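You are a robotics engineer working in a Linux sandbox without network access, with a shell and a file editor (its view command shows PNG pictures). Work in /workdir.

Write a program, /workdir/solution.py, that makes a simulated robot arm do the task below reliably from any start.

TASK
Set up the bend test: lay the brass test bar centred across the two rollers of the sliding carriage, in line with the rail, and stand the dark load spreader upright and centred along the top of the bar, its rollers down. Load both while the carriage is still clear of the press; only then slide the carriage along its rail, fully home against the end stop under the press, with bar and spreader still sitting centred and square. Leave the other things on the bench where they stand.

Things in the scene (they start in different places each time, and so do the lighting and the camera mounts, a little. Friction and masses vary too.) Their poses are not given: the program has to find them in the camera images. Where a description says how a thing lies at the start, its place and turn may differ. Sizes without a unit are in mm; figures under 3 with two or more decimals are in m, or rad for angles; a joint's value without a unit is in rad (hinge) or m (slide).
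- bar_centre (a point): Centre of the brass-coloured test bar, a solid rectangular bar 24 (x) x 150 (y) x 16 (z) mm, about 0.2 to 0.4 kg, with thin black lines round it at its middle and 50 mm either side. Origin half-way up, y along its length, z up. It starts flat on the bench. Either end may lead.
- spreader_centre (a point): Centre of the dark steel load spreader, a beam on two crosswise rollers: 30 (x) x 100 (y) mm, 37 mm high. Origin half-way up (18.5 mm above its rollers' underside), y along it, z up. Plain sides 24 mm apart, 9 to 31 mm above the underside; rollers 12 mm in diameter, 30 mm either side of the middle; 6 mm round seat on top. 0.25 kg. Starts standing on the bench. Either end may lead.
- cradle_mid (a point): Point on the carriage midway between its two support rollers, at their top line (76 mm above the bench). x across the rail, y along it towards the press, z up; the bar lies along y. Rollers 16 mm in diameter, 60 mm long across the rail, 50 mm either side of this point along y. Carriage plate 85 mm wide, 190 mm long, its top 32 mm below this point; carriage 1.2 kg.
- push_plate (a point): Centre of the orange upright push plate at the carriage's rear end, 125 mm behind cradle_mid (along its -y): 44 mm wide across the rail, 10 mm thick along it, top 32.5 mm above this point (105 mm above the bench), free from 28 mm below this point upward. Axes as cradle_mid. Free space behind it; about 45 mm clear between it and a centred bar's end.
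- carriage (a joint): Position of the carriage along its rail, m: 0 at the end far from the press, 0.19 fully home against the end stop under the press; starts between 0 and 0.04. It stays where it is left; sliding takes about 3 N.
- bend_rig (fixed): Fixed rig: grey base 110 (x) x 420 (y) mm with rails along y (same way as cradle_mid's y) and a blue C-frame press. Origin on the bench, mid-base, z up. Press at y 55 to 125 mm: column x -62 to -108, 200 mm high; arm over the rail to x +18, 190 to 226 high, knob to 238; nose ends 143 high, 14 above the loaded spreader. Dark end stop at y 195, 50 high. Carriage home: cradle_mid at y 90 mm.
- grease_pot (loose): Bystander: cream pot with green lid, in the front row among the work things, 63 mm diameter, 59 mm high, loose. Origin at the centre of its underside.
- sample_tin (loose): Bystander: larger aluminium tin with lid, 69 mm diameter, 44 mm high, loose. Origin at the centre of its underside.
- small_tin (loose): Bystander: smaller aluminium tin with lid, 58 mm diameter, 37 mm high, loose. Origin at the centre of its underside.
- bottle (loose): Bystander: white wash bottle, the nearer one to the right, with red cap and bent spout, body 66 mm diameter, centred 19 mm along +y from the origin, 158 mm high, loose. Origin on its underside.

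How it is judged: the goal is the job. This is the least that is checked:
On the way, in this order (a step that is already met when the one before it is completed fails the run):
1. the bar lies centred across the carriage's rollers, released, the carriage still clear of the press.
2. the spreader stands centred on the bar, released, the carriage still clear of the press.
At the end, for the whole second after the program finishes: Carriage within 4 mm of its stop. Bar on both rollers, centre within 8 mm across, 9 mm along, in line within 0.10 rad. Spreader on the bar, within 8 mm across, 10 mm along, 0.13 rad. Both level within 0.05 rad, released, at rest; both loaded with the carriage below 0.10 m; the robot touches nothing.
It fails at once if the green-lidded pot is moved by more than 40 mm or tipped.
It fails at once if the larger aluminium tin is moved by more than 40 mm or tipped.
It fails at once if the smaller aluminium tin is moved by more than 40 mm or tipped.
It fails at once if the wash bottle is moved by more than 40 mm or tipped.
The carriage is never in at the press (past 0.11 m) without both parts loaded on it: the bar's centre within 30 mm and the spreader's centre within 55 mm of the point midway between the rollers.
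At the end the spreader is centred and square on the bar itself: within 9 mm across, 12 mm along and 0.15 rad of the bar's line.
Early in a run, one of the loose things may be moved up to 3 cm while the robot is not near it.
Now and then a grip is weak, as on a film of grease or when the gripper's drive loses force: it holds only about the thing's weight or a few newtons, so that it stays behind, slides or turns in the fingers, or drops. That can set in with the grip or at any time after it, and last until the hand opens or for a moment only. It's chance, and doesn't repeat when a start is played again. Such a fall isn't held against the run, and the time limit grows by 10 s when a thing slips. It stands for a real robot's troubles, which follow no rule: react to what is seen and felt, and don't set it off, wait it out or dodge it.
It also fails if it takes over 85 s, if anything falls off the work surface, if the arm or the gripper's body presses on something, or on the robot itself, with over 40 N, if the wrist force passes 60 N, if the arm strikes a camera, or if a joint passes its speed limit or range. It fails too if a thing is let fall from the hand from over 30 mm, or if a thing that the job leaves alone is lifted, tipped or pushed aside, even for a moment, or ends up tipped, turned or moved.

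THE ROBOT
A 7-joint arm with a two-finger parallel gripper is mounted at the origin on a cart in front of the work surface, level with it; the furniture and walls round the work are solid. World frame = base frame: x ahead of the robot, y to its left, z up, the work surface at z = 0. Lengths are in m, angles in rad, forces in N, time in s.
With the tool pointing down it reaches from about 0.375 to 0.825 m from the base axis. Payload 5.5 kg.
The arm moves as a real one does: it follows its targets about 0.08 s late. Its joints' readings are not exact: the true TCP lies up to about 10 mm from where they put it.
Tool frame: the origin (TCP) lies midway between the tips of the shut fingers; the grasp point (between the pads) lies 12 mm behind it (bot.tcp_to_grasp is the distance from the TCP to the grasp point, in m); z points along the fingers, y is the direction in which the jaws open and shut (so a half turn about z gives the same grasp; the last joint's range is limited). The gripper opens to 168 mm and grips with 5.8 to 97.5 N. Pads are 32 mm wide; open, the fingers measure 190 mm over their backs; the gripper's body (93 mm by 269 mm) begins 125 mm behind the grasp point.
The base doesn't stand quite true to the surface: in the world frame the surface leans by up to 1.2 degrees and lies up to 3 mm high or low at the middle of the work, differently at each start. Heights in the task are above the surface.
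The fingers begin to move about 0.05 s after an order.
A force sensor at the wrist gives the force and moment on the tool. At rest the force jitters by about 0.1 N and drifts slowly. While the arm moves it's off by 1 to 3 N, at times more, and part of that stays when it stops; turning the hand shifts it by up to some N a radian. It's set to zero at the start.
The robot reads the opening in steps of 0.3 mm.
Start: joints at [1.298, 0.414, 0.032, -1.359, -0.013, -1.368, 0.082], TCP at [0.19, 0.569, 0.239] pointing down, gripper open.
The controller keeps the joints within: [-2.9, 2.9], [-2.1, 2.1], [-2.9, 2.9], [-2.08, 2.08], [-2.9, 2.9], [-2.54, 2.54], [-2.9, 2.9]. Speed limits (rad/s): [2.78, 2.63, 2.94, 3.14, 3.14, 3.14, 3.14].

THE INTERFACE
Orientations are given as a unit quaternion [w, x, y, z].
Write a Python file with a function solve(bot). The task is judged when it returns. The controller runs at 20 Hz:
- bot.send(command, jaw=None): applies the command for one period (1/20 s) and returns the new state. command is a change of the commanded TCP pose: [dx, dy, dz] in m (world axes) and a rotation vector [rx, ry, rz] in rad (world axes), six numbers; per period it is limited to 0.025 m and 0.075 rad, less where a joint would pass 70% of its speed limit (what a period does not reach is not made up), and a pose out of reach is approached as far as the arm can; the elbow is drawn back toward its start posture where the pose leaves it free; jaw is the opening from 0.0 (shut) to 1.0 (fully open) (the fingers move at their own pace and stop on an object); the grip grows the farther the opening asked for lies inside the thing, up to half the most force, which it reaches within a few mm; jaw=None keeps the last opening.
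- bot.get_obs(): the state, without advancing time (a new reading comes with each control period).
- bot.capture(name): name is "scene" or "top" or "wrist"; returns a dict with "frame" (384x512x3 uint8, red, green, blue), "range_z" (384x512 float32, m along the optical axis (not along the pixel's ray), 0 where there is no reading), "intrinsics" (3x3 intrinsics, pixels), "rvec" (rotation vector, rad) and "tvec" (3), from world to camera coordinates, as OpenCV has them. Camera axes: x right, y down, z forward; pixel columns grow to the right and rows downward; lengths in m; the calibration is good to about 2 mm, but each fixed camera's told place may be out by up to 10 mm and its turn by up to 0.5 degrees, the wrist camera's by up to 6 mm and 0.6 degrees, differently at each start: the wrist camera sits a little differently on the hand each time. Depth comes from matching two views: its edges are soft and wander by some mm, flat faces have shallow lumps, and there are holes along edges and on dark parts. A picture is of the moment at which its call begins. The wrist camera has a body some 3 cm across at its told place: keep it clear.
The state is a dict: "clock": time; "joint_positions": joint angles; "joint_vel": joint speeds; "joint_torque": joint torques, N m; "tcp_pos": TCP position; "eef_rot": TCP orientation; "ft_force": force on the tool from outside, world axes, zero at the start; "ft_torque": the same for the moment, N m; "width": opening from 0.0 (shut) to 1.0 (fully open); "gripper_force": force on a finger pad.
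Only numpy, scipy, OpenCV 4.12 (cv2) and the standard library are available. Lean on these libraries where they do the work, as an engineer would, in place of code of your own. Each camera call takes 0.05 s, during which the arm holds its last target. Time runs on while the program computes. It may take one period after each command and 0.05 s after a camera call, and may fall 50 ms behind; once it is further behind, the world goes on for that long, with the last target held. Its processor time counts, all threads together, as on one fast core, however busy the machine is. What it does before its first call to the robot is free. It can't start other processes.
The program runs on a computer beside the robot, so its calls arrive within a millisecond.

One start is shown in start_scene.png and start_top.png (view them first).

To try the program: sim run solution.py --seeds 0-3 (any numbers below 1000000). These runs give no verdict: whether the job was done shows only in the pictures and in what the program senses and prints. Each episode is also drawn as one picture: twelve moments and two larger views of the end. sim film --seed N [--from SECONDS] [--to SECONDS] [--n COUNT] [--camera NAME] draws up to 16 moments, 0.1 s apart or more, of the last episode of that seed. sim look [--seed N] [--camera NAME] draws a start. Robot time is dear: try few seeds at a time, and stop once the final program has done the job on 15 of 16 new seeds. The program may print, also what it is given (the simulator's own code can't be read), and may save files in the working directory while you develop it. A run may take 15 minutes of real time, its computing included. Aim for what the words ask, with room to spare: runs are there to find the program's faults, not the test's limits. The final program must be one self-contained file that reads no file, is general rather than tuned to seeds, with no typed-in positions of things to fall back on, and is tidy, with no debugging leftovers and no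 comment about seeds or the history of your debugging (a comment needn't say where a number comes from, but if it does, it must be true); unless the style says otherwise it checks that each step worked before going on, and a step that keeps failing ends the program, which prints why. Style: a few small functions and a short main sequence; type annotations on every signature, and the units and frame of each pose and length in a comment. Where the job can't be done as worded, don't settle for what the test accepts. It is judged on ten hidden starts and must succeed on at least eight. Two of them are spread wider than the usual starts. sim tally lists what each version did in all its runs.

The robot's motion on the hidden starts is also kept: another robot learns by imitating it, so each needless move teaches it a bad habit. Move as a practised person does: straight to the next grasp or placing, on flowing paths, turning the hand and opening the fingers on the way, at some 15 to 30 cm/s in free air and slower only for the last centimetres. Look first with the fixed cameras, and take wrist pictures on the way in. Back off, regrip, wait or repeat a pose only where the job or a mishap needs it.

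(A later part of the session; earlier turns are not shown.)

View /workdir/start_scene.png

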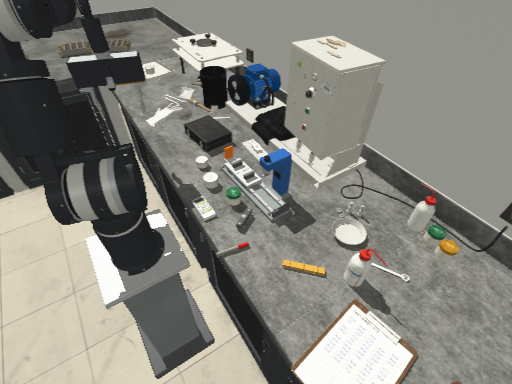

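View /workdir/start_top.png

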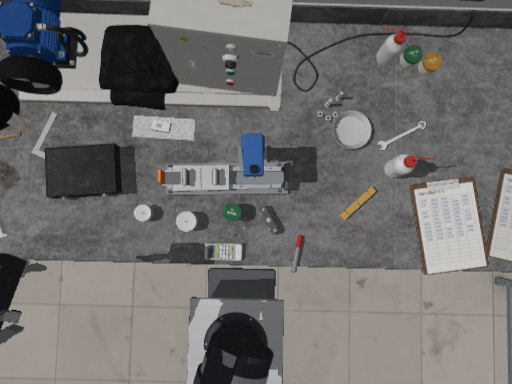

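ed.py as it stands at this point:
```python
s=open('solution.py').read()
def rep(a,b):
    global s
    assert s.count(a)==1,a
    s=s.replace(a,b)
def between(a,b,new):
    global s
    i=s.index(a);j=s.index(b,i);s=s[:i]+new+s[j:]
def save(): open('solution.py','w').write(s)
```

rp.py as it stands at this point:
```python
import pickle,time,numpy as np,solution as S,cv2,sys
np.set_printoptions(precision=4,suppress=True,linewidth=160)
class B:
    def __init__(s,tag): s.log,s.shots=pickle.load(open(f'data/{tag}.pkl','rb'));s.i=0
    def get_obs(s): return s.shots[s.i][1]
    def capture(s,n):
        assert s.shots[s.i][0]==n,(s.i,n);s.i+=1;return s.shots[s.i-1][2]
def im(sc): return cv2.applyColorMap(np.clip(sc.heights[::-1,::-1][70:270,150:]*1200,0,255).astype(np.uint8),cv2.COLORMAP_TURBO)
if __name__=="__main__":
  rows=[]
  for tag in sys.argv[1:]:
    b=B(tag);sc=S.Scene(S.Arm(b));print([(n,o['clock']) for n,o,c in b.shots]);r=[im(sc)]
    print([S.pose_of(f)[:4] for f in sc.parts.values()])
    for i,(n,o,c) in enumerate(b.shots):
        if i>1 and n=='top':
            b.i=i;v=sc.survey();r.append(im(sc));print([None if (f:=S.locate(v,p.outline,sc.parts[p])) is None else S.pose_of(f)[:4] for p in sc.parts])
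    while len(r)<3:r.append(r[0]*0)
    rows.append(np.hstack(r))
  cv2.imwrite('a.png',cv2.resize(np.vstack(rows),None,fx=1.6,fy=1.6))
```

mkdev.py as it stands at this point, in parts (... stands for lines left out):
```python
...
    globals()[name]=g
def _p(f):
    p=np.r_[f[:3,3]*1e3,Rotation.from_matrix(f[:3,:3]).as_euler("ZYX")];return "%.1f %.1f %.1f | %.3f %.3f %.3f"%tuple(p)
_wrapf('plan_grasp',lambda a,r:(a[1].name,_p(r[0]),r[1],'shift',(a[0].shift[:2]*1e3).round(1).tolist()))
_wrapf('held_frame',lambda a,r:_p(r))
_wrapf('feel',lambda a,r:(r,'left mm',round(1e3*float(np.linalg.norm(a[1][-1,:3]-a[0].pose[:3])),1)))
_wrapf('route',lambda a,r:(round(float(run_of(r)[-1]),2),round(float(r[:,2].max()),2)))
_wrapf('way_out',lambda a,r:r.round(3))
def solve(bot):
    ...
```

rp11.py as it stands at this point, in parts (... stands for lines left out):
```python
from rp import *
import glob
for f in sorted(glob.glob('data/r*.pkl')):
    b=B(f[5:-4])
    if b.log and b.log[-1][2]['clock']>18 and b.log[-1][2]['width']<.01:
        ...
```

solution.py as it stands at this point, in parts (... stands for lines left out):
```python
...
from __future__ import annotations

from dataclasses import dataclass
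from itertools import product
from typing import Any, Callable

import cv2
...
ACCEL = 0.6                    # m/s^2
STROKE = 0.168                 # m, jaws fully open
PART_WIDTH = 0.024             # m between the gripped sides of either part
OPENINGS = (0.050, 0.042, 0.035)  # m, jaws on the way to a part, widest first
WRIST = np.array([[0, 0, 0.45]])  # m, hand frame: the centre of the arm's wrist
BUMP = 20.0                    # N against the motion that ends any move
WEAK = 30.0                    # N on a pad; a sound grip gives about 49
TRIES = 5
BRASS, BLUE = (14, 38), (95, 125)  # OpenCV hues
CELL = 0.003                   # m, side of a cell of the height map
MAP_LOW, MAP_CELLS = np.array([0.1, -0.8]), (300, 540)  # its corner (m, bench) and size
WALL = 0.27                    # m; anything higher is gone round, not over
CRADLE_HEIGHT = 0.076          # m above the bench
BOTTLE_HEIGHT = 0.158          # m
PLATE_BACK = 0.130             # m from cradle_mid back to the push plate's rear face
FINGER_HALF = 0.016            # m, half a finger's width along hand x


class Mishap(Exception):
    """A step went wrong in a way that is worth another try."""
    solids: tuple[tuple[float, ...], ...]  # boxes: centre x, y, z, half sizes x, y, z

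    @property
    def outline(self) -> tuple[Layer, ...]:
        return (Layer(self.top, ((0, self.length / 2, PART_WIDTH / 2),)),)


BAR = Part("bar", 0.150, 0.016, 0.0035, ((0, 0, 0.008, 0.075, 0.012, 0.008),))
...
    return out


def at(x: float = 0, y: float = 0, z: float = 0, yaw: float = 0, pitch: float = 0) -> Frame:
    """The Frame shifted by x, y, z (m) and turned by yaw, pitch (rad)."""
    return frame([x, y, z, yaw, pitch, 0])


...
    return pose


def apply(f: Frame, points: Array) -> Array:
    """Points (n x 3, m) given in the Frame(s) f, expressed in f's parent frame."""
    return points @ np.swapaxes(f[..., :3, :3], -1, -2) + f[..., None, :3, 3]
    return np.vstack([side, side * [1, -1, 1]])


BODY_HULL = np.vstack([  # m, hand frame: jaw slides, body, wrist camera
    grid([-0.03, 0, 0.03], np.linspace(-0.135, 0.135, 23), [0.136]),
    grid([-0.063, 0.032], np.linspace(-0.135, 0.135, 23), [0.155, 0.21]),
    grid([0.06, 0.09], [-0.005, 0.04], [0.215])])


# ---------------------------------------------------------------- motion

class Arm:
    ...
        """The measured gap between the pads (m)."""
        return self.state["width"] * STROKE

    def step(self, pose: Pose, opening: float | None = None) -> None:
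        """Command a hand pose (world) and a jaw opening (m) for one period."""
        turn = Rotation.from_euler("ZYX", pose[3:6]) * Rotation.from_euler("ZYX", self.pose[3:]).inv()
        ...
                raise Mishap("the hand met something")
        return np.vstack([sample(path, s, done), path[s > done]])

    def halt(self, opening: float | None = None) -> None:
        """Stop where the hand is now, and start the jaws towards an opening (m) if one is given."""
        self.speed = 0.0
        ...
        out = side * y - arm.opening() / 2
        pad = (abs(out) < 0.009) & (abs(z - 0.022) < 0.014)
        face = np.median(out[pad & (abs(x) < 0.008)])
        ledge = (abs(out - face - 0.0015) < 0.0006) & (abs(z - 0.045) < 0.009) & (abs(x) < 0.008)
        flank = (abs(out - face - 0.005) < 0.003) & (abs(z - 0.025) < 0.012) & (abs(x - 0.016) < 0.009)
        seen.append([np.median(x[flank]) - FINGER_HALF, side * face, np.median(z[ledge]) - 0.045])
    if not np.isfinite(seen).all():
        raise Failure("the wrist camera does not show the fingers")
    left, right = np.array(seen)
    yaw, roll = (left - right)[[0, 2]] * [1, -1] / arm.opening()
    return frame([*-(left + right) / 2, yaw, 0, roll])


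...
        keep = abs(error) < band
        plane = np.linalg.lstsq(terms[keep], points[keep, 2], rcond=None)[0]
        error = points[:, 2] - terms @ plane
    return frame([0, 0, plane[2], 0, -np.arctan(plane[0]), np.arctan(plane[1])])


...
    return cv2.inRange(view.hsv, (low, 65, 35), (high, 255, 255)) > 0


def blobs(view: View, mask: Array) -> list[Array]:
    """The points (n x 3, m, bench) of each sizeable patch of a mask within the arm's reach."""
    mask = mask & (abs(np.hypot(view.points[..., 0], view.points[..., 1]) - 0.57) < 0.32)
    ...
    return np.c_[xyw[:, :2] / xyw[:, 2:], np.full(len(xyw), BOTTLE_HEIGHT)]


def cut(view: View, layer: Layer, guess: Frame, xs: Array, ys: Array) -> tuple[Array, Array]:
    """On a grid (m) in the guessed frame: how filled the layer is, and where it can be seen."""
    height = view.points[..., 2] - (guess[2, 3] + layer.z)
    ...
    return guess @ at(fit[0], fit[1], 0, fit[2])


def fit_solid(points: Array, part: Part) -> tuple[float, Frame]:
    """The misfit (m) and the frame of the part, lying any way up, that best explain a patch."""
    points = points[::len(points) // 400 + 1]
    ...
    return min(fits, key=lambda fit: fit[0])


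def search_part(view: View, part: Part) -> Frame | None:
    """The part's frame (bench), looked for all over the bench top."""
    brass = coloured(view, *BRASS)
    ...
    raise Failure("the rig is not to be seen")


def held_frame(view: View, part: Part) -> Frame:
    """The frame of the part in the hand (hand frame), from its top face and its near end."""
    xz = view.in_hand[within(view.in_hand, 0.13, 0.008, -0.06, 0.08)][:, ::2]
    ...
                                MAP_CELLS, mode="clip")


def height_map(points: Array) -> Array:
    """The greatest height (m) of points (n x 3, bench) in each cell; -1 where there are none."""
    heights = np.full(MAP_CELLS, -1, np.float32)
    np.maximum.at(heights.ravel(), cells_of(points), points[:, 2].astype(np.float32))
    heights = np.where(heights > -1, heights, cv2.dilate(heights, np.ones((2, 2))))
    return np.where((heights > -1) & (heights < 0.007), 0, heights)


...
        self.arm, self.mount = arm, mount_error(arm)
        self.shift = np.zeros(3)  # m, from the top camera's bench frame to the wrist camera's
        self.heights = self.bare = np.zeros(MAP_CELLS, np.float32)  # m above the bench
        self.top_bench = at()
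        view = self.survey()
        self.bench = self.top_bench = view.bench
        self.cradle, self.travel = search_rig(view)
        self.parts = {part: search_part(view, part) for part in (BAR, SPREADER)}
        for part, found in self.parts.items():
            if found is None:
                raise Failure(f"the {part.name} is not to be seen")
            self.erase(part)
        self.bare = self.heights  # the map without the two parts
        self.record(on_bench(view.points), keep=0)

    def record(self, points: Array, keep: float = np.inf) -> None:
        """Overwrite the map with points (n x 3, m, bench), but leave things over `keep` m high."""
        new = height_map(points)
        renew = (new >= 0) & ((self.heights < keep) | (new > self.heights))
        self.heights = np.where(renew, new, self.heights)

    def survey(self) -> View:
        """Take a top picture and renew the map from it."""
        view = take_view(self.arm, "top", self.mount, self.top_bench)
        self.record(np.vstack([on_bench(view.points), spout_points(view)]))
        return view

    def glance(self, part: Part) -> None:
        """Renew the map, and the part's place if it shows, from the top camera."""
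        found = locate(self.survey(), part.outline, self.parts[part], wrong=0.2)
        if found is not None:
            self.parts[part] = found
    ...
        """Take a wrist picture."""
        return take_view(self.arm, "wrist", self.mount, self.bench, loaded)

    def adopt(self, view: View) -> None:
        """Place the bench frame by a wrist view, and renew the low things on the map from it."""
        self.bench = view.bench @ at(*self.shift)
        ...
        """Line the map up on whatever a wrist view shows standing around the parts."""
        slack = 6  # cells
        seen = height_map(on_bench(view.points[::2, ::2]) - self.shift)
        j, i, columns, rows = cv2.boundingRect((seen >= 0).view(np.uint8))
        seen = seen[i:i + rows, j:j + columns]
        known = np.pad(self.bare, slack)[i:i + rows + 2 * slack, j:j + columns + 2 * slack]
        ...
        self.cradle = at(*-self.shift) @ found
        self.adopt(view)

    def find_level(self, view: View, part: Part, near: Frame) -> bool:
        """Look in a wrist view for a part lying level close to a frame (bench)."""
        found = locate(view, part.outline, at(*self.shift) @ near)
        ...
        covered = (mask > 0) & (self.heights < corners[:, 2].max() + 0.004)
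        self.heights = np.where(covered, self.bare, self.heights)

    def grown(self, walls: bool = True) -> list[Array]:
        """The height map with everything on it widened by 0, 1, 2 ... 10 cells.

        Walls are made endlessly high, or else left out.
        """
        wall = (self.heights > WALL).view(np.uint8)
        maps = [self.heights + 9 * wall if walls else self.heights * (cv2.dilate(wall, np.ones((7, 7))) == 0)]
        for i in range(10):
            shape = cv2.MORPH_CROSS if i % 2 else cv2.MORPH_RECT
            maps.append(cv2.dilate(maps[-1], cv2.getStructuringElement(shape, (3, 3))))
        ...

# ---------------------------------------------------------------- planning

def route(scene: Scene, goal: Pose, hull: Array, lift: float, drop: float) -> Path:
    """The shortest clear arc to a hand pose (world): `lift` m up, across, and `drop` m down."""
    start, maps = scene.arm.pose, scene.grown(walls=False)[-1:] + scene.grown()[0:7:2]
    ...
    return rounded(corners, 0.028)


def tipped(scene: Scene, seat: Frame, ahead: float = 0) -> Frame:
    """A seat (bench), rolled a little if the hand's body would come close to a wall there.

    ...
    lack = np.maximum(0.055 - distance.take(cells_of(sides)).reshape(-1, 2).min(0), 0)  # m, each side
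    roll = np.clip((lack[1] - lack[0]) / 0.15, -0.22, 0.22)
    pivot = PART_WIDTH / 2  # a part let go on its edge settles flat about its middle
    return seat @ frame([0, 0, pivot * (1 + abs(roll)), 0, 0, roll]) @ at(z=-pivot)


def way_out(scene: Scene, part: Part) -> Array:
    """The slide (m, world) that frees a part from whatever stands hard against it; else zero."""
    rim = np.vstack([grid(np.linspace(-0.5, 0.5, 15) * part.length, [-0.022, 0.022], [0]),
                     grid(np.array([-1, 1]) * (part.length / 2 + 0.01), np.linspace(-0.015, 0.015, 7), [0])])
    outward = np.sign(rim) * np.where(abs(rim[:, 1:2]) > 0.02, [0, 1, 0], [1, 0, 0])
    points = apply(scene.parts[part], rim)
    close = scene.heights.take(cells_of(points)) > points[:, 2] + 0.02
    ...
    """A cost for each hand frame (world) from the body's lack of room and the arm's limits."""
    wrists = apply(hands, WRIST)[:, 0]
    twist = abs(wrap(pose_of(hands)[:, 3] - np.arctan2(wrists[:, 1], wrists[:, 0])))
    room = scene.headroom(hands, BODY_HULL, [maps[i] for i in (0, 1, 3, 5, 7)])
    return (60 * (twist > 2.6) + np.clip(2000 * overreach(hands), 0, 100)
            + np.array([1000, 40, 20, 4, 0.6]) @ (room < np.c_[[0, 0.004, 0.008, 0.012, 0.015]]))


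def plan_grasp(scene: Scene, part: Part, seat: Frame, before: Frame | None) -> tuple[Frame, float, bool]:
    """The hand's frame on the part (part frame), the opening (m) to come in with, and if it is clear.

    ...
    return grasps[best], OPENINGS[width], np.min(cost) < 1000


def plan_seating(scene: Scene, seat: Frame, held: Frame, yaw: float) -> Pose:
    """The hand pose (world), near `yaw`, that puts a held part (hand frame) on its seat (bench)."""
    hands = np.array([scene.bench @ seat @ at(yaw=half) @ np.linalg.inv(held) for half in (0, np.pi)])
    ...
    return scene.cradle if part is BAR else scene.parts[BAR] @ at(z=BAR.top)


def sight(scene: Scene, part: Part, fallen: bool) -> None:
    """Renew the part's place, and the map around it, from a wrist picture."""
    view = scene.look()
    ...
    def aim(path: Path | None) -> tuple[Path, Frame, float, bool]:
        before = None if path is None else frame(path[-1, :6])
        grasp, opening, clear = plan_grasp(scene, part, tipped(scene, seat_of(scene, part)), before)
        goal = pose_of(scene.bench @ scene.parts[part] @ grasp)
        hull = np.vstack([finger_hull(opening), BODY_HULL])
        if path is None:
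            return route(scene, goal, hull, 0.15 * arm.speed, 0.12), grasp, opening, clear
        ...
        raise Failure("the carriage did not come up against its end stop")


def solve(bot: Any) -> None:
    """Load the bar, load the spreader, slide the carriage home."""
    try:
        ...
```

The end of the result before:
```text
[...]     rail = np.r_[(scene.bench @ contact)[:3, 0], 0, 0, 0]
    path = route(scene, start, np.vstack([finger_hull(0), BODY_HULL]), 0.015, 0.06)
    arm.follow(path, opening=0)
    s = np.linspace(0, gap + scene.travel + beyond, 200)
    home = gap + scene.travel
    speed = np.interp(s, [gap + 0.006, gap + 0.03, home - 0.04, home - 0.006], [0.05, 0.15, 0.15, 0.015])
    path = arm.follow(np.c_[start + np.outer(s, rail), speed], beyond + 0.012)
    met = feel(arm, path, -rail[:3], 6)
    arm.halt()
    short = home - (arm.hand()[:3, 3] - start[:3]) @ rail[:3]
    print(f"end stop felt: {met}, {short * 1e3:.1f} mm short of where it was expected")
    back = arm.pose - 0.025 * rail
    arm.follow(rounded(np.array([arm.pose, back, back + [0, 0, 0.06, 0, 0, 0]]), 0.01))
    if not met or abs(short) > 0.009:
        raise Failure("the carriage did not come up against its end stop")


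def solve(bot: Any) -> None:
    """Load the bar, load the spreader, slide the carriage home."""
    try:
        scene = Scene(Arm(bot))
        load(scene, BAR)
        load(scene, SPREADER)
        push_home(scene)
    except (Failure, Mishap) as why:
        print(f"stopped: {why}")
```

```bash
cd /workdir; cp solution.py old1.py; python3 - <<'E'
from ed import *
rep("from itertools import product\n","")
rep("OPENINGS = (0.050, 0.042, 0.035)  # m, jaws on the way to a part, widest first\n","OPENINGS = (0.050, 0.042, 0.035)  # m, jaws coming down on a part, widest first\nVIEWING = 0.07                 # m, jaws while the wrist camera looks for a part\n")
rep("BRASS, BLUE = (14, 38), (95, 125)  # OpenCV hues\n","")
rep("FINGER_HALF = 0.016            # m, half a finger's width along hand x\n","FINGER_HALF = 0.016            # m, half a finger's width along hand x\nPAD_LENGTH = 0.045             # m along hand z, as the wrist camera shows it\n")
rep('''    def outline(self) -> tuple[Layer, ...]:
''','''    def outline(self) -> tuple[Layer, ...]:
        """The top face."""
''')
rep('''def at(x: float = 0, y: float = 0, z: float = 0, yaw: float = 0, pitch: float = 0) -> Frame:
    """The Frame shifted by x, y, z (m) and turned by yaw, pitch (rad)."""
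    return frame([x, y, z, yaw, pitch, 0])''','''def at(x: float = 0, y: float = 0, z: float = 0, yaw: float = 0, pitch: float = 0, roll: float = 0) -> Frame:
    """The Frame shifted by x, y, z (m) and turned by yaw, pitch, roll (rad)."""
    return frame([x, y, z, yaw, pitch, roll])''')
rep('''def apply(f''','''def tilt_of(f: Frame) -> Any:
    """The angle (rad) between the z axis of Frame(s) and that of their parent."""
    return np.arccos(np.clip(f[..., 2, 2], -1, 1))


def apply(f''')
between("BODY_HULL = np.vstack","# ---------------------------------------------------------------- motion",'''def body_hull() -> Array:
    """Points (m, hand frame) on the gripper's jaw slides and body, and on the wrist camera."""
    across = np.linspace(-0.135, 0.135, 23)
    return np.vstack([grid([-0.03, 0, 0.03], across, [0.136]), grid([-0.063, 0.032], across, [0.155, 0.21]),
                      grid([0.06, 0.09], [-0.005, 0.04], [0.215])])


def hand_hull(opening: float) -> Array:
    """Points (m, hand frame) on the whole hand at the given opening (m)."""
    return np.vstack([finger_hull(opening), body_hull()])


''')
rep('''    def step(self, pose''','''    def holding(self) -> bool:
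        """Whether the pads press on something as wide as a part."""
        return abs(self.opening() - PART_WIDTH) < 0.004 and self.state["gripper_force"] > 0.3

    def step(self, pose''')
rep('''    def halt(self''','''    def feel(self, path: Path, direction: Array, force: float,
             until: Callable[[], bool] = lambda: False) -> bool:
        """Follow a path until a force (N) builds up along a direction (world); True if it did."""
        readings = [self.state["ft_force"] @ direction]

        def touched() -> bool:
            return readings[-1] - np.median(readings) > force

        def done() -> bool:
            readings.append(self.state["ft_force"] @ direction)
            return touched() or until()

        self.follow(path, until=done)
        return touched()

    def rise(self, height: float, opening: float | None = None) -> None:
        """Go straight up by `height` (m), ready to flow into the next move."""
        top = self.pose + [0, 0, height + 0.02, 0, 0, 0]
        self.follow(rounded(np.array([self.pose, top]), 0.01, end_speed=0.1), 0.02, opening)

    def halt(self''')
rep("(abs(z - 0.045) < 0.009)","(abs(z - PAD_LENGTH) < 0.009)")
rep("np.median(z[ledge]) - 0.045]","np.median(z[ledge]) - PAD_LENGTH]")
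rep("    return frame([*-(left + right) / 2, yaw, 0, roll])","    return at(*-(left + right) / 2, yaw=yaw, roll=roll)")
rep("    return frame([0, 0, plane[2], 0, -np.arctan(plane[0]), np.arctan(plane[1])])","    return at(z=plane[2], pitch=-np.arctan(plane[0]), roll=np.arctan(plane[1]))")
rep('''def blobs(''','''def colour_of(view: View, part: Part) -> Array:
    """Mask of the pixels whose colour the part could have: brass for the bar, else any other."""
    brass = cv2.dilate(coloured(view, 14, 38).view(np.uint8), np.ones((3, 3))) > 0
    return brass if part is BAR else ~brass


def blobs(''')
between("def cut(view","def fit_solid",'''def cut(view: View, layer: Layer, guess: Frame, xy: Array) -> tuple[Array, Array]:
    """On a square mesh (m) in the guessed frame: how filled the layer is, and where it is seen."""
    height = view.points[..., 2] - (guess[2, 3] + layer.z)
    plane = np.array([[MESH, 0, xy[0, 0, 0]], [0, MESH, xy[0, 0, 1]], [0, 0, layer.z], [0, 0, 1]])
    masks = np.dstack([height > -0.007, height < 0.011]).astype(np.uint8) * 255
    flat = cv2.warpPerspective(masks, view.project @ guess @ plane, xy.shape[1::-1],
                               flags=cv2.INTER_LINEAR | cv2.WARP_INVERSE_MAP)
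    return flat[..., 0].astype(np.float32) / 255, flat[..., 1] == 255


def fit_rims(cuts: list[tuple[Layer, Array, Array]], xy: Array, start: Array, soft: float) -> Any:
    """Least-squares fit of [x, y, yaw] (m, rad; guessed frame) to the cuts, edges `soft` m wide."""
    def distance(layer: Layer, p: Array, points: Array) -> Array:
        c, s = np.cos(p[2]), np.sin(p[2])
        return outline_distance(layer, (points - p[:2]) @ np.array([[c, -s], [s, c]]))

    def misfit(p: Array) -> Array:
        return np.concatenate([expit(-distance(layer, p, points) / soft) - filled
                               for layer, points, filled in rims])

    rims = []
    for layer, filled, seen in cuts:
        mask = seen & (abs(distance(layer, start, xy)) < RIM)
        rims.append((layer, xy[mask], filled[mask]))
    if len(misfit(start)) < 200:
        return None
    return least_squares(misfit, start, x_scale=[1, 1, 15], ftol=1e-4, max_nfev=10)


def locate(view: View, layers: tuple[Layer, ...], guess: Frame, wrong: float = 0.12) -> Frame | None:
    """Fit an outline within 5 cm of a guess (bench).

    None if too little of it shows, or if more than the share `wrong` of its rim disagrees.
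    """
    slack, soft = 25, 0.0008  # mesh steps, m
    xy = np.dstack(np.meshgrid(*(np.arange(-n - slack, n + slack + 1) * MESH for n in (72, 28))))
    cuts, score = [(layer, *cut(view, layer, guess, xy)) for layer in layers], 0
    for layer, filled, seen in cuts:
        d = outline_distance(layer, xy[slack:-slack, slack:-slack])
        template = (-np.sign(d) * (abs(d) < RIM)).astype(np.float32)
        score = score + cv2.matchTemplate((2 * filled - 1) * seen, template, cv2.TM_CCORR)
    rough = fit_rims(cuts, xy, np.r_[(np.array(cv2.minMaxLoc(score)[3]) - slack) * MESH, 0], MESH)
    fit = None if rough is None else fit_rims(cuts, xy, rough.x, soft)
    if fit is None:
        return None
    ends, sides = (fit.jac[:, :2] ** 2).sum(0) * 6 * soft * MESH ** 2  # m of edge seen
    if ends < 0.015 or sides < 0.07 or np.mean(abs(fit.fun) > 0.6) > wrong:
        return None
    return guess @ at(*fit.x[:2], yaw=fit.x[2])


''')
rep("CELL = 0.003 ","MESH, RIM = 0.002, 0.009       # m: spacing of an outline fit's samples, and their reach from it\nCELL = 0.003 ")
between("def search_part","def held_frame",'''def square_up(found: Frame, part: Part) -> Frame:
    """A fitted part frame (bench) less the roll that the closing pads will take out of it."""
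    roll = pose_of(found)[5]
    left = wrap(roll, np.pi) if part is BAR else roll  # the bar has no wrong side up
    left -= np.clip(left, -0.3, 0.3)
    middle = part.solids[0][2]
    return found @ at(z=middle, roll=left - roll) @ at(z=-middle)


def search_part(view: View, part: Part) -> Frame | None:
    """The part's frame (bench), looked for all over the bench top."""
    options = [(np.inf, None)]
    for patch in blobs(view, (abs(view.points[..., 2] - part.top) < 0.01) & colour_of(view, part)):
        found, length, width = extent(patch)
        size_error, slope = abs(length - part.length) + abs(width - PART_WIDTH), np.std(patch[:, 2])
        if size_error < 0.04 and slope < 0.005:  # flat on top, unlike a slice through a taller thing
            options.append((size_error + 10 * slope, found))
    return min(options, key=lambda option: option[0])[1]


def search_rig(view: View) -> tuple[Frame, float] | None:
    """The cradle frame (bench) and how far (m) the carriage is from home, found from the blue press."""
    for top in blobs(view, coloured(view, 95, 125) & (abs(view.points[..., 2] - 0.226) < 0.015)):
        press, length, width = extent(top)
        if abs(length - 0.126) + abs(width - 0.07) > 0.05:
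            continue
        for turn in (np.pi / 2, -np.pi / 2):  # the press's arm lies across the rail
            cradle = locate(view, CARRIAGE, press @ at(yaw=turn) @ at(-0.17, -0.048, CRADLE_HEIGHT), 0.3)
            if cradle is not None:
                return cradle, np.percentile(apply(np.linalg.inv(cradle), top)[:, 0], [5, 95]).mean()
    return None


''')
rep('''def height_map(points: Array) -> Array:
    """The greatest height (m) of points (n x 3, bench) in each cell; -1 where there are none."""''','''def height_map(points: Array, noise: float) -> Array:
    """The greatest height (m) of points (n x 3, bench) in each cell: 0 under `noise`, -1 if none."""''')
rep("(heights < 0.007), 0, heights)","(heights < noise), 0, heights)")
between('''        self.top_bench = at()''','''    def look(''','''        self.top_bench = at()
        for _ in range(TRIES):
            view = self.survey()
            rig, self.parts = search_rig(view), {part: search_part(view, part) for part in (BAR, SPREADER)}
            missing = ["rig"] * (rig is None) + [p.name for p, found in self.parts.items() if found is None]
            if not missing:
                break
        else:
            raise Failure(f"the {missing[0]} is not to be seen")
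        self.bench = self.top_bench = view.bench
        self.cradle, self.travel = rig
        self.bare = self.without(BAR).clip(max=self.without(SPREADER))  # the map less the two parts

    def survey(self) -> View:
        """Take a top picture and renew the map from it."""
        view = take_view(self.arm, "top", self.mount, self.top_bench)
        new = height_map(np.vstack([on_bench(view.points), spout_points(view)]), 0.007)
        self.heights = np.where(new >= 0, new, self.heights)
        return view

    def glance(self, part: Part) -> None:
        """Renew the map, and the part's place if it shows, from the top camera."""
        found = locate(self.survey(), part.outline, self.parts[part], wrong=0.2)
        if found is not None:
            self.parts[part] = found

''')
between("    def adopt(","        j, i, columns",'''    def wrist_map(self, view: View) -> Array:
        """The height map (m) as a wrist view alone gives it."""
        return height_map(on_bench(view.points[::2, ::2]) - self.shift, 0.0045)

    def adopt(self, view: View) -> None:
        """Place the bench frame by a wrist view, and renew the map from it.

        Tall things are never lowered, since the camera may be looking in under them.
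        """
        self.bench, new = view.bench @ at(*self.shift), self.wrist_map(view)
        renew = (new >= 0) & ((self.heights < 0.07) | (new > self.heights))
        self.heights = np.where(renew, new, self.heights)

    def register(self, view: View) -> None:
        """Line the map up on whatever a wrist view shows standing around the parts."""
        slack, seen = 6, self.wrist_map(view)  # cells, m
''')
between("    def find_level(","    def grown(",'''    def find_part(self, view: View, part: Part, near: Frame) -> None:
        """Find a part in a wrist view: by its outline if it lies level near a frame (bench)."""
        found = locate(view, part.outline, at(*self.shift) @ near) if tilt_of(near) < 0.02 else None
        if found is not None:
            self.parts[part] = at(*-self.shift) @ found
        elif not self.find_fallen(view, part, self.shift):
            raise Mishap(f"the {part.name} is not where it should be")

    def find_fallen(self, view: View, part: Part, shift: Array) -> bool:
        """Look all over a view, offset from the map by `shift` (m), for a part in any attitude."""
        points = np.nan_to_num(view.points - shift)
        below = 0 if part is BAR else cv2.dilate(self.bare, np.ones((5, 5))).take(cells_of(points))
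        mask = colour_of(view, part) & (points[..., 2] > below + 0.009) & (points[..., 2] < 0.17)
        patches = [(patch, *extent(patch)[1:]) for patch in blobs(view, mask)]
        fits = [fit_solid(patch, part) for patch, length, width in patches
                if 0.6 < length / part.length < 1.2 and 0.012 < width < 0.045]
        misfit, found = min(fits, key=lambda fit: fit[0], default=(np.inf, None))
        if misfit < 0.003:
            self.parts[part] = at(*-shift) @ square_up(found, part)
        return misfit < 0.003

    def without(self, part: Part, margin: float = 0.008) -> Array:
        """The height map (m) with a part taken off it, and `margin` m around the part as well."""
        half = np.array([part.length / 2 + margin, PART_WIDTH / 2 + margin, part.top + 0.008])
        corners = apply(self.parts[part], grid([-1, 1], [-1, 1], [0, 1]) * half)
        cells = np.array(np.unravel_index(cells_of(corners), MAP_CELLS), np.int32)[::-1].T
        mask = cv2.fillConvexPoly(np.zeros(MAP_CELLS, np.uint8), cv2.convexHull(cells.copy()), 1)
        return np.where((mask > 0) & (self.heights < corners[:, 2].max() + 0.004), self.bare, self.heights)

''')
rep('''        maps = [self.heights + 9 * wall if walls else self.heights * (cv2.dilate(wall, np.ones((7, 7))) == 0)]
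''','''        away = cv2.dilate(wall, np.ones((7, 7))) == 0
        maps = [self.heights + 9 * wall if walls else self.heights * away]
''')
between("def route(","def tipped(",'''def arc(start: Pose, goal: Pose, bow: float, turning: tuple[float, float]) -> Array:
    """Hand poses (world) round the robot's base from start to goal.

    The arc is drawn in by `bow` times its span; the hand turns between the shares `turning` of it.
    """
    u = np.linspace(0, 1, 36)
    bearing = np.interp(u, [0, 1], [np.arctan2(p[1], p[0]) for p in (start, goal)])
    radius = np.interp(u, [0, 1], [np.hypot(*p[:2]) for p in (start, goal)])
    radius -= bow * np.linalg.norm(goal[:2] - start[:2]) * 4 * u * (1 - u)
    poses = start + np.outer(np.interp(u, turning, [0, 1]), goal - start)
    poses[:, 0], poses[:, 1] = radius * np.cos(bearing), radius * np.sin(bearing)
    return poses


def taut(heights: Array) -> Array:
    """The heights (m) of a string pulled taut over evenly spaced heights."""
    u = np.linspace(0, 1, len(heights))
    ridge = np.sort(ConvexHull(np.c_[np.r_[u, 0, 1], np.r_[heights, -1, -1]]).vertices)[:-2]
    return np.interp(u, u[ridge], heights[ridge])


def route(scene: Scene, goal: Pose, hull: Array, lift: float, drop: float) -> Path:
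    """The shortest clear way for a hull to a hand pose (world): `lift` m up, across, `drop` m down."""
    start, maps, options = scene.arm.pose, scene.grown(walls=False)[-1:] + scene.grown()[0:7:2], []
    drop = min(drop, max(start[2] - goal[2], 0.05) + np.linalg.norm(goal[:2] - start[:2]))
    for turning in ((0, 0.9), (0, 0.55), (0.4, 0.9)):
        for bow in (0, 0.06, 0.13, 0.22, -0.08, -0.16):
            poses = arc(start, goal, bow, turning)
            hands = frame(poses)
            room, *walls = scene.headroom(hands, hull, maps)
            z = poses[:, 2] + 0.03 - room
            z[[0, -1]] = np.maximum(z[[0, -1]], [start[2] + lift, goal[2] + drop])
            poses[:, 2] = taut(z)
            close = np.array(walls) < -1  # within 0, 2, 4 and 6 cells of a wall
            risk = ([3600 * (not close[0, 0]), 10, 2, 0.3] @ close.mean(1)
                    + 30 * max(overreach(hands).max() + 0.02, 0))
            options.append((risk, np.vstack([start, poses, goal])))
        risk, corners = min(options, key=lambda option: option[0] + run_of(option[1])[-1])
        if risk < 0.1:
            break
    if risk >= 100:
        raise Failure("the hand does not fit past the furniture")
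    return rounded(corners, 0.028)


''')
rep("seat @ frame([0, 0, pivot * (1 + abs(roll)), 0, 0, roll]) @ at(z=-pivot)","seat @ at(z=pivot * (1 + abs(roll)), roll=roll) @ at(z=-pivot)")
rep('''    rim = np.vstack([grid(np.linspace(-0.5, 0.5, 15) * part.length, [-0.022, 0.022], [0]),
                     grid(np.array([-1, 1]) * (part.length / 2 + 0.01), np.linspace(-0.015, 0.015, 7), [0])])
''','''    end = part.length / 2 + 0.01
    rim = np.vstack([grid(np.linspace(-0.5, 0.5, 15) * part.length, [-0.022, 0.022], [0]),
                     grid([-end, end], np.linspace(-0.015, 0.015, 7), [0])])
''')
rep("scene.headroom(hands, BODY_HULL,","scene.headroom(hands, body_hull(),")
rep("np.array([1000, 40, 20, 4, 0.6])","np.array([BLOCKED, 40, 20, 4, 0.6])")
rep("TRIES = 5\n","BLOCKED = 1000                 # the cost of a pose in which the hand would hit something\nTRIES = 5\n")
between("def plan_grasp(","def plan_seating",'''def grasps_on(part: Part) -> tuple[Frame, Array]:
    """Hand frames (part frame) that hold a part by its sides, and a cost for being off centre."""
    along, turn, lean = grid(np.array([0, 1, -1, 2, -2, 3, -3]) * part.length / 14, [0, np.pi],
                             [0, 0.15, -0.15, 0.3, -0.3, 0.45, -0.45]).T
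    tips = part.tips + FINGER_HALF * abs(np.sin(lean))
    return frame(np.c_[along, 0 * along, tips, turn, lean, 0 * along]), 60 * abs(along) + 2 * abs(lean)


def plan_grasp(scene: Scene, part: Part, seat: Frame, before: Pose | None) -> tuple[Frame, float, float]:
    """The hand's frame on the part (part frame), the opening (m) to come down with, and their cost.

    Central and upright if there is room for that, both where the part lies and on its seat
    (bench); otherwise shifted along the part or leaning. Once under way, the hand pose (world)
    aimed at `before` is favoured.
    """
    maps, (grasps, cost) = scene.grown(), grasps_on(part)
    hands = scene.bench @ scene.parts[part] @ grasps
    poses = pose_of(hands)
    cost += awkwardness(scene, hands, maps) + 3 * tilt_of(scene.parts[part] @ grasps)
    cost += np.min([awkwardness(scene, s, maps).clip(0, 300) + 0.5 * abs(pose_of(s)[:, 3] - poses[:, 3])
                    for s in (scene.bench @ seat @ at(yaw=half) @ grasps for half in (0, np.pi))], axis=0)
    if before is None:
        cost += 0.5 * abs(poses[:, 3] - scene.arm.pose[3])
    else:
        cost += 12 * np.linalg.norm(poses[:, 3:] - before[3:], axis=1)
    costs = [cost + narrowness + np.array([BLOCKED, 10, 3, 0.6])
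             @ (scene.headroom(hands, finger_hull(opening), maps[:4]) < 0.001)
             for opening, narrowness in zip(OPENINGS, (0, 0.5, 2))]
    width, best = np.unravel_index(np.argmin(costs), np.shape(costs))
    return grasps[best], OPENINGS[width], np.min(costs)


''')
between("def sight(","def solve(",'''def head_for(scene: Scene, part: Part, path: Path | None) -> Path:
    """A path, or the one under way led anew, to a likely grasp on a part not yet seen from close."""
    scene.heights = known = scene.without(part)
    scene.heights = scene.without(part, 0.04)  # if it has been moved, it is no obstacle to itself
    before = None if path is None else path[-1, :6]
    grasp, _, _ = plan_grasp(scene, part, tipped(scene, seat_of(scene, part)), before)
    goal, hull = pose_of(scene.bench @ scene.parts[part] @ grasp), hand_hull(OPENINGS[-1])
    if path is None:
        path = route(scene, goal, hand_hull(VIEWING), 0.15 * scene.arm.speed, 0.12)
    else:
        path = retarget(scene, path, goal, hull)
    scene.heights = known
    return path


def sight(scene: Scene, part: Part) -> None:
    """Renew the part's place, and the map around it, from a wrist picture."""
    view = scene.look()
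    if not scene.shift.any():  # nothing has lined the two cameras up yet
        scene.register(view)
    scene.find_part(view, part, scene.parts[part])
    scene.adopt(view)
    scene.heights = scene.without(part)


def approach(scene: Scene, part: Part) -> Frame:
    """Bring the open fingers round the part, looking on the way. Returns its frame in the hand."""
    if tilt_of(scene.parts[part]) > 0.7:
        raise Failure(f"the {part.name} has toppled over")
    arm, path = scene.arm, head_for(scene, part, None)
    if run_of(path)[-1] > 0.75:
        path = arm.follow(path, 0.5, VIEWING)
        scene.glance(part)
        path = head_for(scene, part, path)
    path = arm.follow(path, 0.125, VIEWING)
    sight(scene, part)
    grasp, opening, cost = plan_grasp(scene, part, tipped(scene, seat_of(scene, part)), path[-1, :6])
    if cost >= BLOCKED or tilt_of(scene.parts[part]) > 0.7:
        raise Mishap(f"the {part.name} cannot be grasped as it lies")
    goal = pose_of(scene.bench @ scene.parts[part] @ grasp)
    arm.follow(retarget(scene, path, goal, hand_hull(opening)), opening=opening)
    return np.linalg.inv(grasp)


def grip(scene: Scene, part: Part) -> None:
    """Close the fingers on the part, and draw it clear of anything it stands against."""
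    arm = scene.arm
    arm.set_jaws(PART_WIDTH - 0.0005)  # lightly first, so that the part squares up unforced
    arm.step(arm.pose + [0, 0, 0.001, 0, 0, 0], 0)  # easing up keeps it from being pressed down
    arm.set_jaws(0)
    if not arm.holding():
        raise Mishap(f"the fingers missed the {part.name}")
    if (slide := way_out(scene, part)).any():
        clear = arm.pose + np.r_[slide + [0, 0, 0.002], 0, 0, 0]
        arm.follow(rounded(np.array([arm.pose, clear]), 0.001))


def check_hold(view: View, part: Part, before: Frame, slide: float, turn: float) -> Frame:
    """The part's frame in the hand; a Mishap if it has sunk `slide` m or turned `turn` rad."""
    held = held_frame(view, part)
    moved = np.linalg.inv(before) @ held
    if moved[2, 3] < -slide or tilt_of(moved) > turn:
        raise Mishap(f"the {part.name} is slipping in the fingers")
    return held


def lift_off(scene: Scene, part: Part, held: Frame, path: Path) -> tuple[Frame, Path]:
    """Start along a path and check the hold while still low. Returns `held` anew and the rest."""
    arm = scene.arm
    path = arm.follow(path, run_of(path)[-1] - 0.035, until=lambda: arm.state["gripper_force"] < WEAK)
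    if arm.state["gripper_force"] < WEAK:
        arm.halt()
        raise Mishap(f"the grip on the {part.name} is weak")
    return check_hold(scene.look(loaded=True), part, held, 0.005, 0.1), path


def set_down(arm: Arm, path: Path, doubt: float) -> None:
    """Follow a path down until the part's weight is taken, slowly for the last `doubt` m; let go."""
    run = run_of(path)
    path[:, 6] = np.clip(4.5 * (run[-1] - run - doubt + 0.003), TOUCH, FAST)
    path = arm.follow(path, doubt + 0.008, until=lambda: not arm.holding())
    if arm.holding():
        arm.feel(path, np.array([0, 0, 1]), 2, until=lambda: not arm.holding())
    arm.halt(OPENINGS[0])
    arm.set_jaws(OPENINGS[0])


def place(scene: Scene, part: Part, held: Frame) -> None:
    """Carry a held part (hand frame) to its seat, correct by a wrist picture, and set it down."""
    arm = scene.arm
    underside = apply(held, grid(np.linspace(-0.5, 0.5, 7) * part.length, [-0.012, 0.012], [0]))
    hull = np.vstack([hand_hull(PART_WIDTH), underside])
    goal = plan_seating(scene, tipped(scene, seat_of(scene, part)), held, arm.pose[3])
    held, path = lift_off(scene, part, held, route(scene, goal, hull, 0.06, 0.085))
    path = arm.follow(path, 0.08, until=lambda: not arm.holding())
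    if not arm.holding():
        raise Mishap(f"the {part.name} has dropped")
    view = scene.look(loaded=True)
    held = check_hold(view, part, held, 0.02, 0.3)
    scene.find_cradle(view)
    goal = plan_seating(scene, tipped(scene, seat_of(scene, part)), held, goal[3])
    set_down(arm, retarget(scene, path, goal - [0, 0, 0.003, 0, 0, 0], hull), 0.008)


def is_seated(scene: Scene, part: Part) -> bool:
    """On the way up from the part, see whether it sits centred, square and level."""
    scene.arm.rise(0.045)
    view = scene.look()
    scene.find_cradle(view)
    if part is SPREADER:
        check_bar(scene, view)
    seat = seat_of(scene, part)
    scene.find_part(view, part, seat)
    error = np.linalg.inv(seat) @ scene.parts[part]  # seat frame
    (along, across, up), yaw = error[:3, 3], wrap(pose_of(error)[3], np.pi)
    print(f"{part.name}: {along * 1e3:.1f} mm along, {across * 1e3:.1f} mm across, {yaw:.3f} rad off")
    return max(abs(along), abs(across), abs(up)) < 0.0045 and max(abs(yaw), tilt_of(error)) < 0.05


def check_bar(scene: Scene, view: View) -> None:
    """Stop if a wrist view shows that the bar has been knocked off centre under the spreader."""
    cradle = at(*scene.shift) @ scene.cradle
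    bar = locate(view, BAR.outline, cradle)
    if bar is not None and abs((np.linalg.inv(cradle) @ bar)[:2, 3]).max() > 0.009:
        raise Failure("the bar has been knocked off centre")


def put_back(scene: Scene, gripped: Pose) -> None:
    """Set the held part down again at the hand pose (world) in which it was gripped."""
    arm = scene.arm
    if np.linalg.norm(arm.pose[:2] - gripped[:2]) > 0.01:
        hanging = hand_hull(OPENINGS[0]) - [0, 0, 0.04]  # room for a part that hangs askew
        set_down(arm, route(scene, gripped, hanging, 0.02, 0.06), 0.012)
    elif arm.pose[2] - gripped[2] > 0.006:
        set_down(arm, rounded(np.array([arm.pose, gripped]), 0.01), 0.012)


def recover(scene: Scene, part: Part, gripped: Pose | None) -> None:
    """Put back a part that is still held, open, and rise until the part is found again."""
    arm = scene.arm
    arm.speed = 0.0
    if gripped is not None and arm.holding():
        put_back(scene, gripped)
    if arm.opening() < OPENINGS[-1] - 0.003:
        arm.set_jaws(OPENINGS[-1])
    for height, opening in ((0.09, None), (0.3, 0.1)):  # m: the TCP's height (world) and the jaws
        arm.rise(max(height - arm.pose[2], 0.03), opening)
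        if scene.find_fallen(scene.look(), part, scene.shift):
            return
    if not scene.find_fallen(scene.survey(), part, np.zeros(3)):
        raise Failure(f"the {part.name} is lost")


def load(scene: Scene, part: Part) -> None:
    """Put a part on its seat, trying again after a mishap."""
    for _ in range(TRIES):
        gripped = None  # hand pose, world
        try:
            held = approach(scene, part)
            grip(scene, part)
            gripped = scene.arm.pose
            place(scene, part, held)
            if is_seated(scene, part):
                return
        except Mishap as mishap:
            print(mishap)
            recover(scene, part, gripped)
    raise Failure(f"the {part.name} could not be loaded in {TRIES} tries")


def push_home(scene: Scene) -> None:
    """Push the carriage to its end stop with the edge of the shut fingers, and withdraw."""
    arm, gap, beyond = scene.arm, 0.014, 0.015  # m short of the plate at first, and past home at most
    contact = tipped(scene, scene.cradle @ at(-PLATE_BACK - FINGER_HALF, 0, 0.008), scene.travel)  # bench
    start = plan_seating(scene, contact @ at(-gap), at(), arm.pose[3])  # hand pose, world
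    rail = np.r_[(scene.bench @ contact)[:3, 0], 0, 0, 0]  # unit step along the rail, world
    arm.follow(route(scene, start, hand_hull(0), 0.015, 0.06), opening=0)
    home = gap + scene.travel  # m from the start
    s = np.linspace(0, home + beyond, 200)
    speed = np.interp(s, [gap + 0.006, gap + 0.03, home - 0.04, home - 0.006], [0.05, 0.15, 0.15, 0.015])
    path = arm.follow(np.c_[start + np.outer(s, rail), speed], beyond + 0.012)
    met = arm.feel(path, -rail[:3], 6)
    arm.halt()
    past = (arm.hand()[:3, 3] - start[:3]) @ rail[:3] - home
    back = arm.pose - 0.025 * rail
    arm.follow(rounded(np.array([arm.pose, back, back + [0, 0, 0.06, 0, 0, 0]]), 0.01))
    if not met or past < -0.008:
        raise Failure("the carriage did not come up against its end stop")
    print(f"carriage: home, {past * 1e3:+.1f} mm from where the stop was expected")


''')
rep('''    goal, hull = pose_of(scene.bench @ scene.parts[part] @ grasp), hand_hull(OPENINGS[-1])
''','''    goal = pose_of(scene.bench @ scene.parts[part] @ grasp)
''')
rep('''        path = retarget(scene, path, goal, hull)
    scene.heights''','''        path = retarget(scene, path, goal, hand_hull(OPENINGS[-1]))
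    scene.heights''')
save()
E
awk 'length>110' solution.py
python3 - <<'E'
s=open('/workdir/mkdev.py').read()
s=s.replace("_wrapf('feel',lambda a,r:(r,'left mm',round(1e3*float(np.linalg.norm(a[1][-1,:3]-a[0].pose[:3])),1)))\n","").replace("r[1],'shift'","r[1],round(float(r[2]),1),'shift'")
open('/workdir/mkdev.py','w').write(s)
E
cat > rp12.py <<'E'
from rp import *
import glob,old1
class B2:
    def __init__(s,b): s.b=b
    def get_obs(s): return s.b.shots[0][1]
    def capture(s,n): s.n=getattr(s,'n',0)+1;return s.b.shots[0 if n=='wrist' else 1][2]
for f in sorted(glob.glob('data/r*.pkl')):
    b=B2(B(f[5:-4]));t=time.time();a=S.Scene(S.Arm(b));t=time.time()-t;n=b.n;o=old1.Scene(old1.Arm(b))
    print(f[5:],n,round(t,2),((S.pose_of(a.cradle)-S.pose_of(o.cradle))[[0,1,3]]*1e3).round(1),round((a.travel-o.travel)*1e3,1),[((x-y)[:2,3]*1e3).round(1) for x,y in zip(a.parts.values(),o.parts.values())],abs(a.bare-o.bare).max())
E
OMP_NUM_THREADS=1 python3 rp12.py
```

```text
r215684387.pkl 2 0.14 [ 0.  -0.  -0.5] -0.1 [array([-0.9,  0.4]), array([0., 0.])] 0.0
r215788362.pkl 2 0.13 [-0.  -0.   0.9] 0.2 [array([-0.2, -1.3]), array([0., 0.])] 0.0
r215792747.pkl 2 0.1 [ 0.   0.  -0.3] -0.0 [array([0.5, 0.3]), array([0., 0.])] 0.0
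r215811695.pkl 2 0.13 [-0.1 -0.1 -0.8] -0.1 [array([-2.5, -2.7]), array([0., 0.])] 0.0
r215816350.pkl 2 0.16 [ 0.   0.  -0.4] -0.0 [array([-0.8, -0.3]), array([0., 0.])] 0.0
r215849467.pkl 2 0.14 [ 0.  -0.   0.1] 0.4 [array([-0.6,  0.2]), array([0., 0.])] 0.0
r215860238.pkl 2 0.14 [ 0.  -0.   1.1] -0.2 [array([-0.4, -0.4]), array([0., 0.])] 0.0
r216269533.pkl 2 0.14 [-0.  0. -2.] -0.5 [array([ 0.5, -2.1]), array([0., 0.])] 0.0
r216275578.pkl 2 0.14 [-0.   0.  -0.8] -0.1 [array([-0.4, -0.5]), array([0., 0.])] 0.0
r216277973.pkl 2 0.15 [ 0.   0.  -0.3] -0.0 [array([0.5, 0.3]), array([0., 0.])] 0.0
r216282346.pkl 2 0.13 [-0.  -0.   0.9] 0.2 [array([-0.2, -1.3]), array([0., 0.])] 0.0
r216479399.pkl 2 0.12 [-0.1 -0.1 -0.5] 0.1 [array([-1.3, -0.5]), array([0., 0.])] 0.0
r216486825.pkl 2 0.12 [-0.1 -0.1  0.3] -0.1 [array([-0.5,  1.9]), array([0., 0.])] 0.0
r216490944.pkl 2 0.14 [-0.  0. -2.] -0.5 [array([ 0.5, -2.1]), array([0., 0.])] 0.0
r216492165.pkl 2 0.14 [0.1 0.  1.3] 0.1 [array([0.1, 0.3]), array([0., 0.])] 0.0
r216528861.pkl 2 0.14 [0. 0. 1.] -0.0 [array([-0. , -1.8]), array([0., 0.])] 0.0
r216544048.pkl 2 0.12 [-0.1 -0.  -0.6] -0.7 [array([-0.3,  1.8]), array([0., 0.])] 0.0
r216556343.pkl 2 0.15 [-0.1  0.1 -1.6] -0.2 [array([-0.9,  0.2]), array([0., 0.])] 0.0
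r216857596.pkl 2 0.13 [-0.1 -0.1  0.3] -0.1 [array([-0.5,  1.9]), array([0., 0.])] 0.0
r216859262.pkl 2 0.12 [-0.1  0.1 -1.6] -0.2 [array([-0.9,  0.2]), array([0., 0.])] 0.0
r216870132.pkl 2 0.16 [-0.1  0.   0.9] -0.3 [array([ 0.2, -0.2]), array([0., 0.])] 0.0
r216871614.pkl 2 0.19 [-0.1 -0.  -0.6] -0.7 [array([-0.3,  1.8]), array([0., 0.])] 0.0
r216954793.pkl 2 0.17 [-0.   0.1 -1.4] -0.5 [array([-2.3, -0.9]), array([0., 0.])] 0.0
r216975324.pkl 2 0.14 [-0.1 -0.  -2.8] -0.2 [array([-2.5,  1.5]), array([0., 0.])] 0.0
r216977328.pkl 2 0.15 [-0.1 -0.  -0.4] -0.2 [array([-1.1,  0.3]), array([0., 0.])] 0.0
r216996446.pkl 2 0.14 [ 0.  -0.   0.5] -0.2 [array([0.2, 1. ]), array([0., 0.])] 0.0
r217029032.pkl 2 0.1 [0.  0.  1.1] -0.0 [array([ 1.5, -0.2]), array([0., 0.])] 0.0
r217047581.pkl 2 0.12 [-0.  -0.1  0. ] 0.3 [array([-0.1,  0.1]), array([0., 0.])] 0.0
r217228100.pkl 2 0.11 [0.  0.  1.1] -0.0 [array([ 1.5, -0.2]), array([0., 0.])] 0.0
r217229853.pkl 2 0.12 [ 0.  -0.   0.5] -0.2 [array([0.2, 1. ]), array([0., 0.])] 0.0
r217235185.pkl 2 0.16 [ 0.  -0.1  1.7] -0.2 [array([ 0.6, -0.6]), array([0., 0.])] 0.0
r217238255.pkl 2 0.16 [ 0.   0.1 -1.5] -0.1 [array([ 0.3, -1. ]), array([0., 0.])] 0.0
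```

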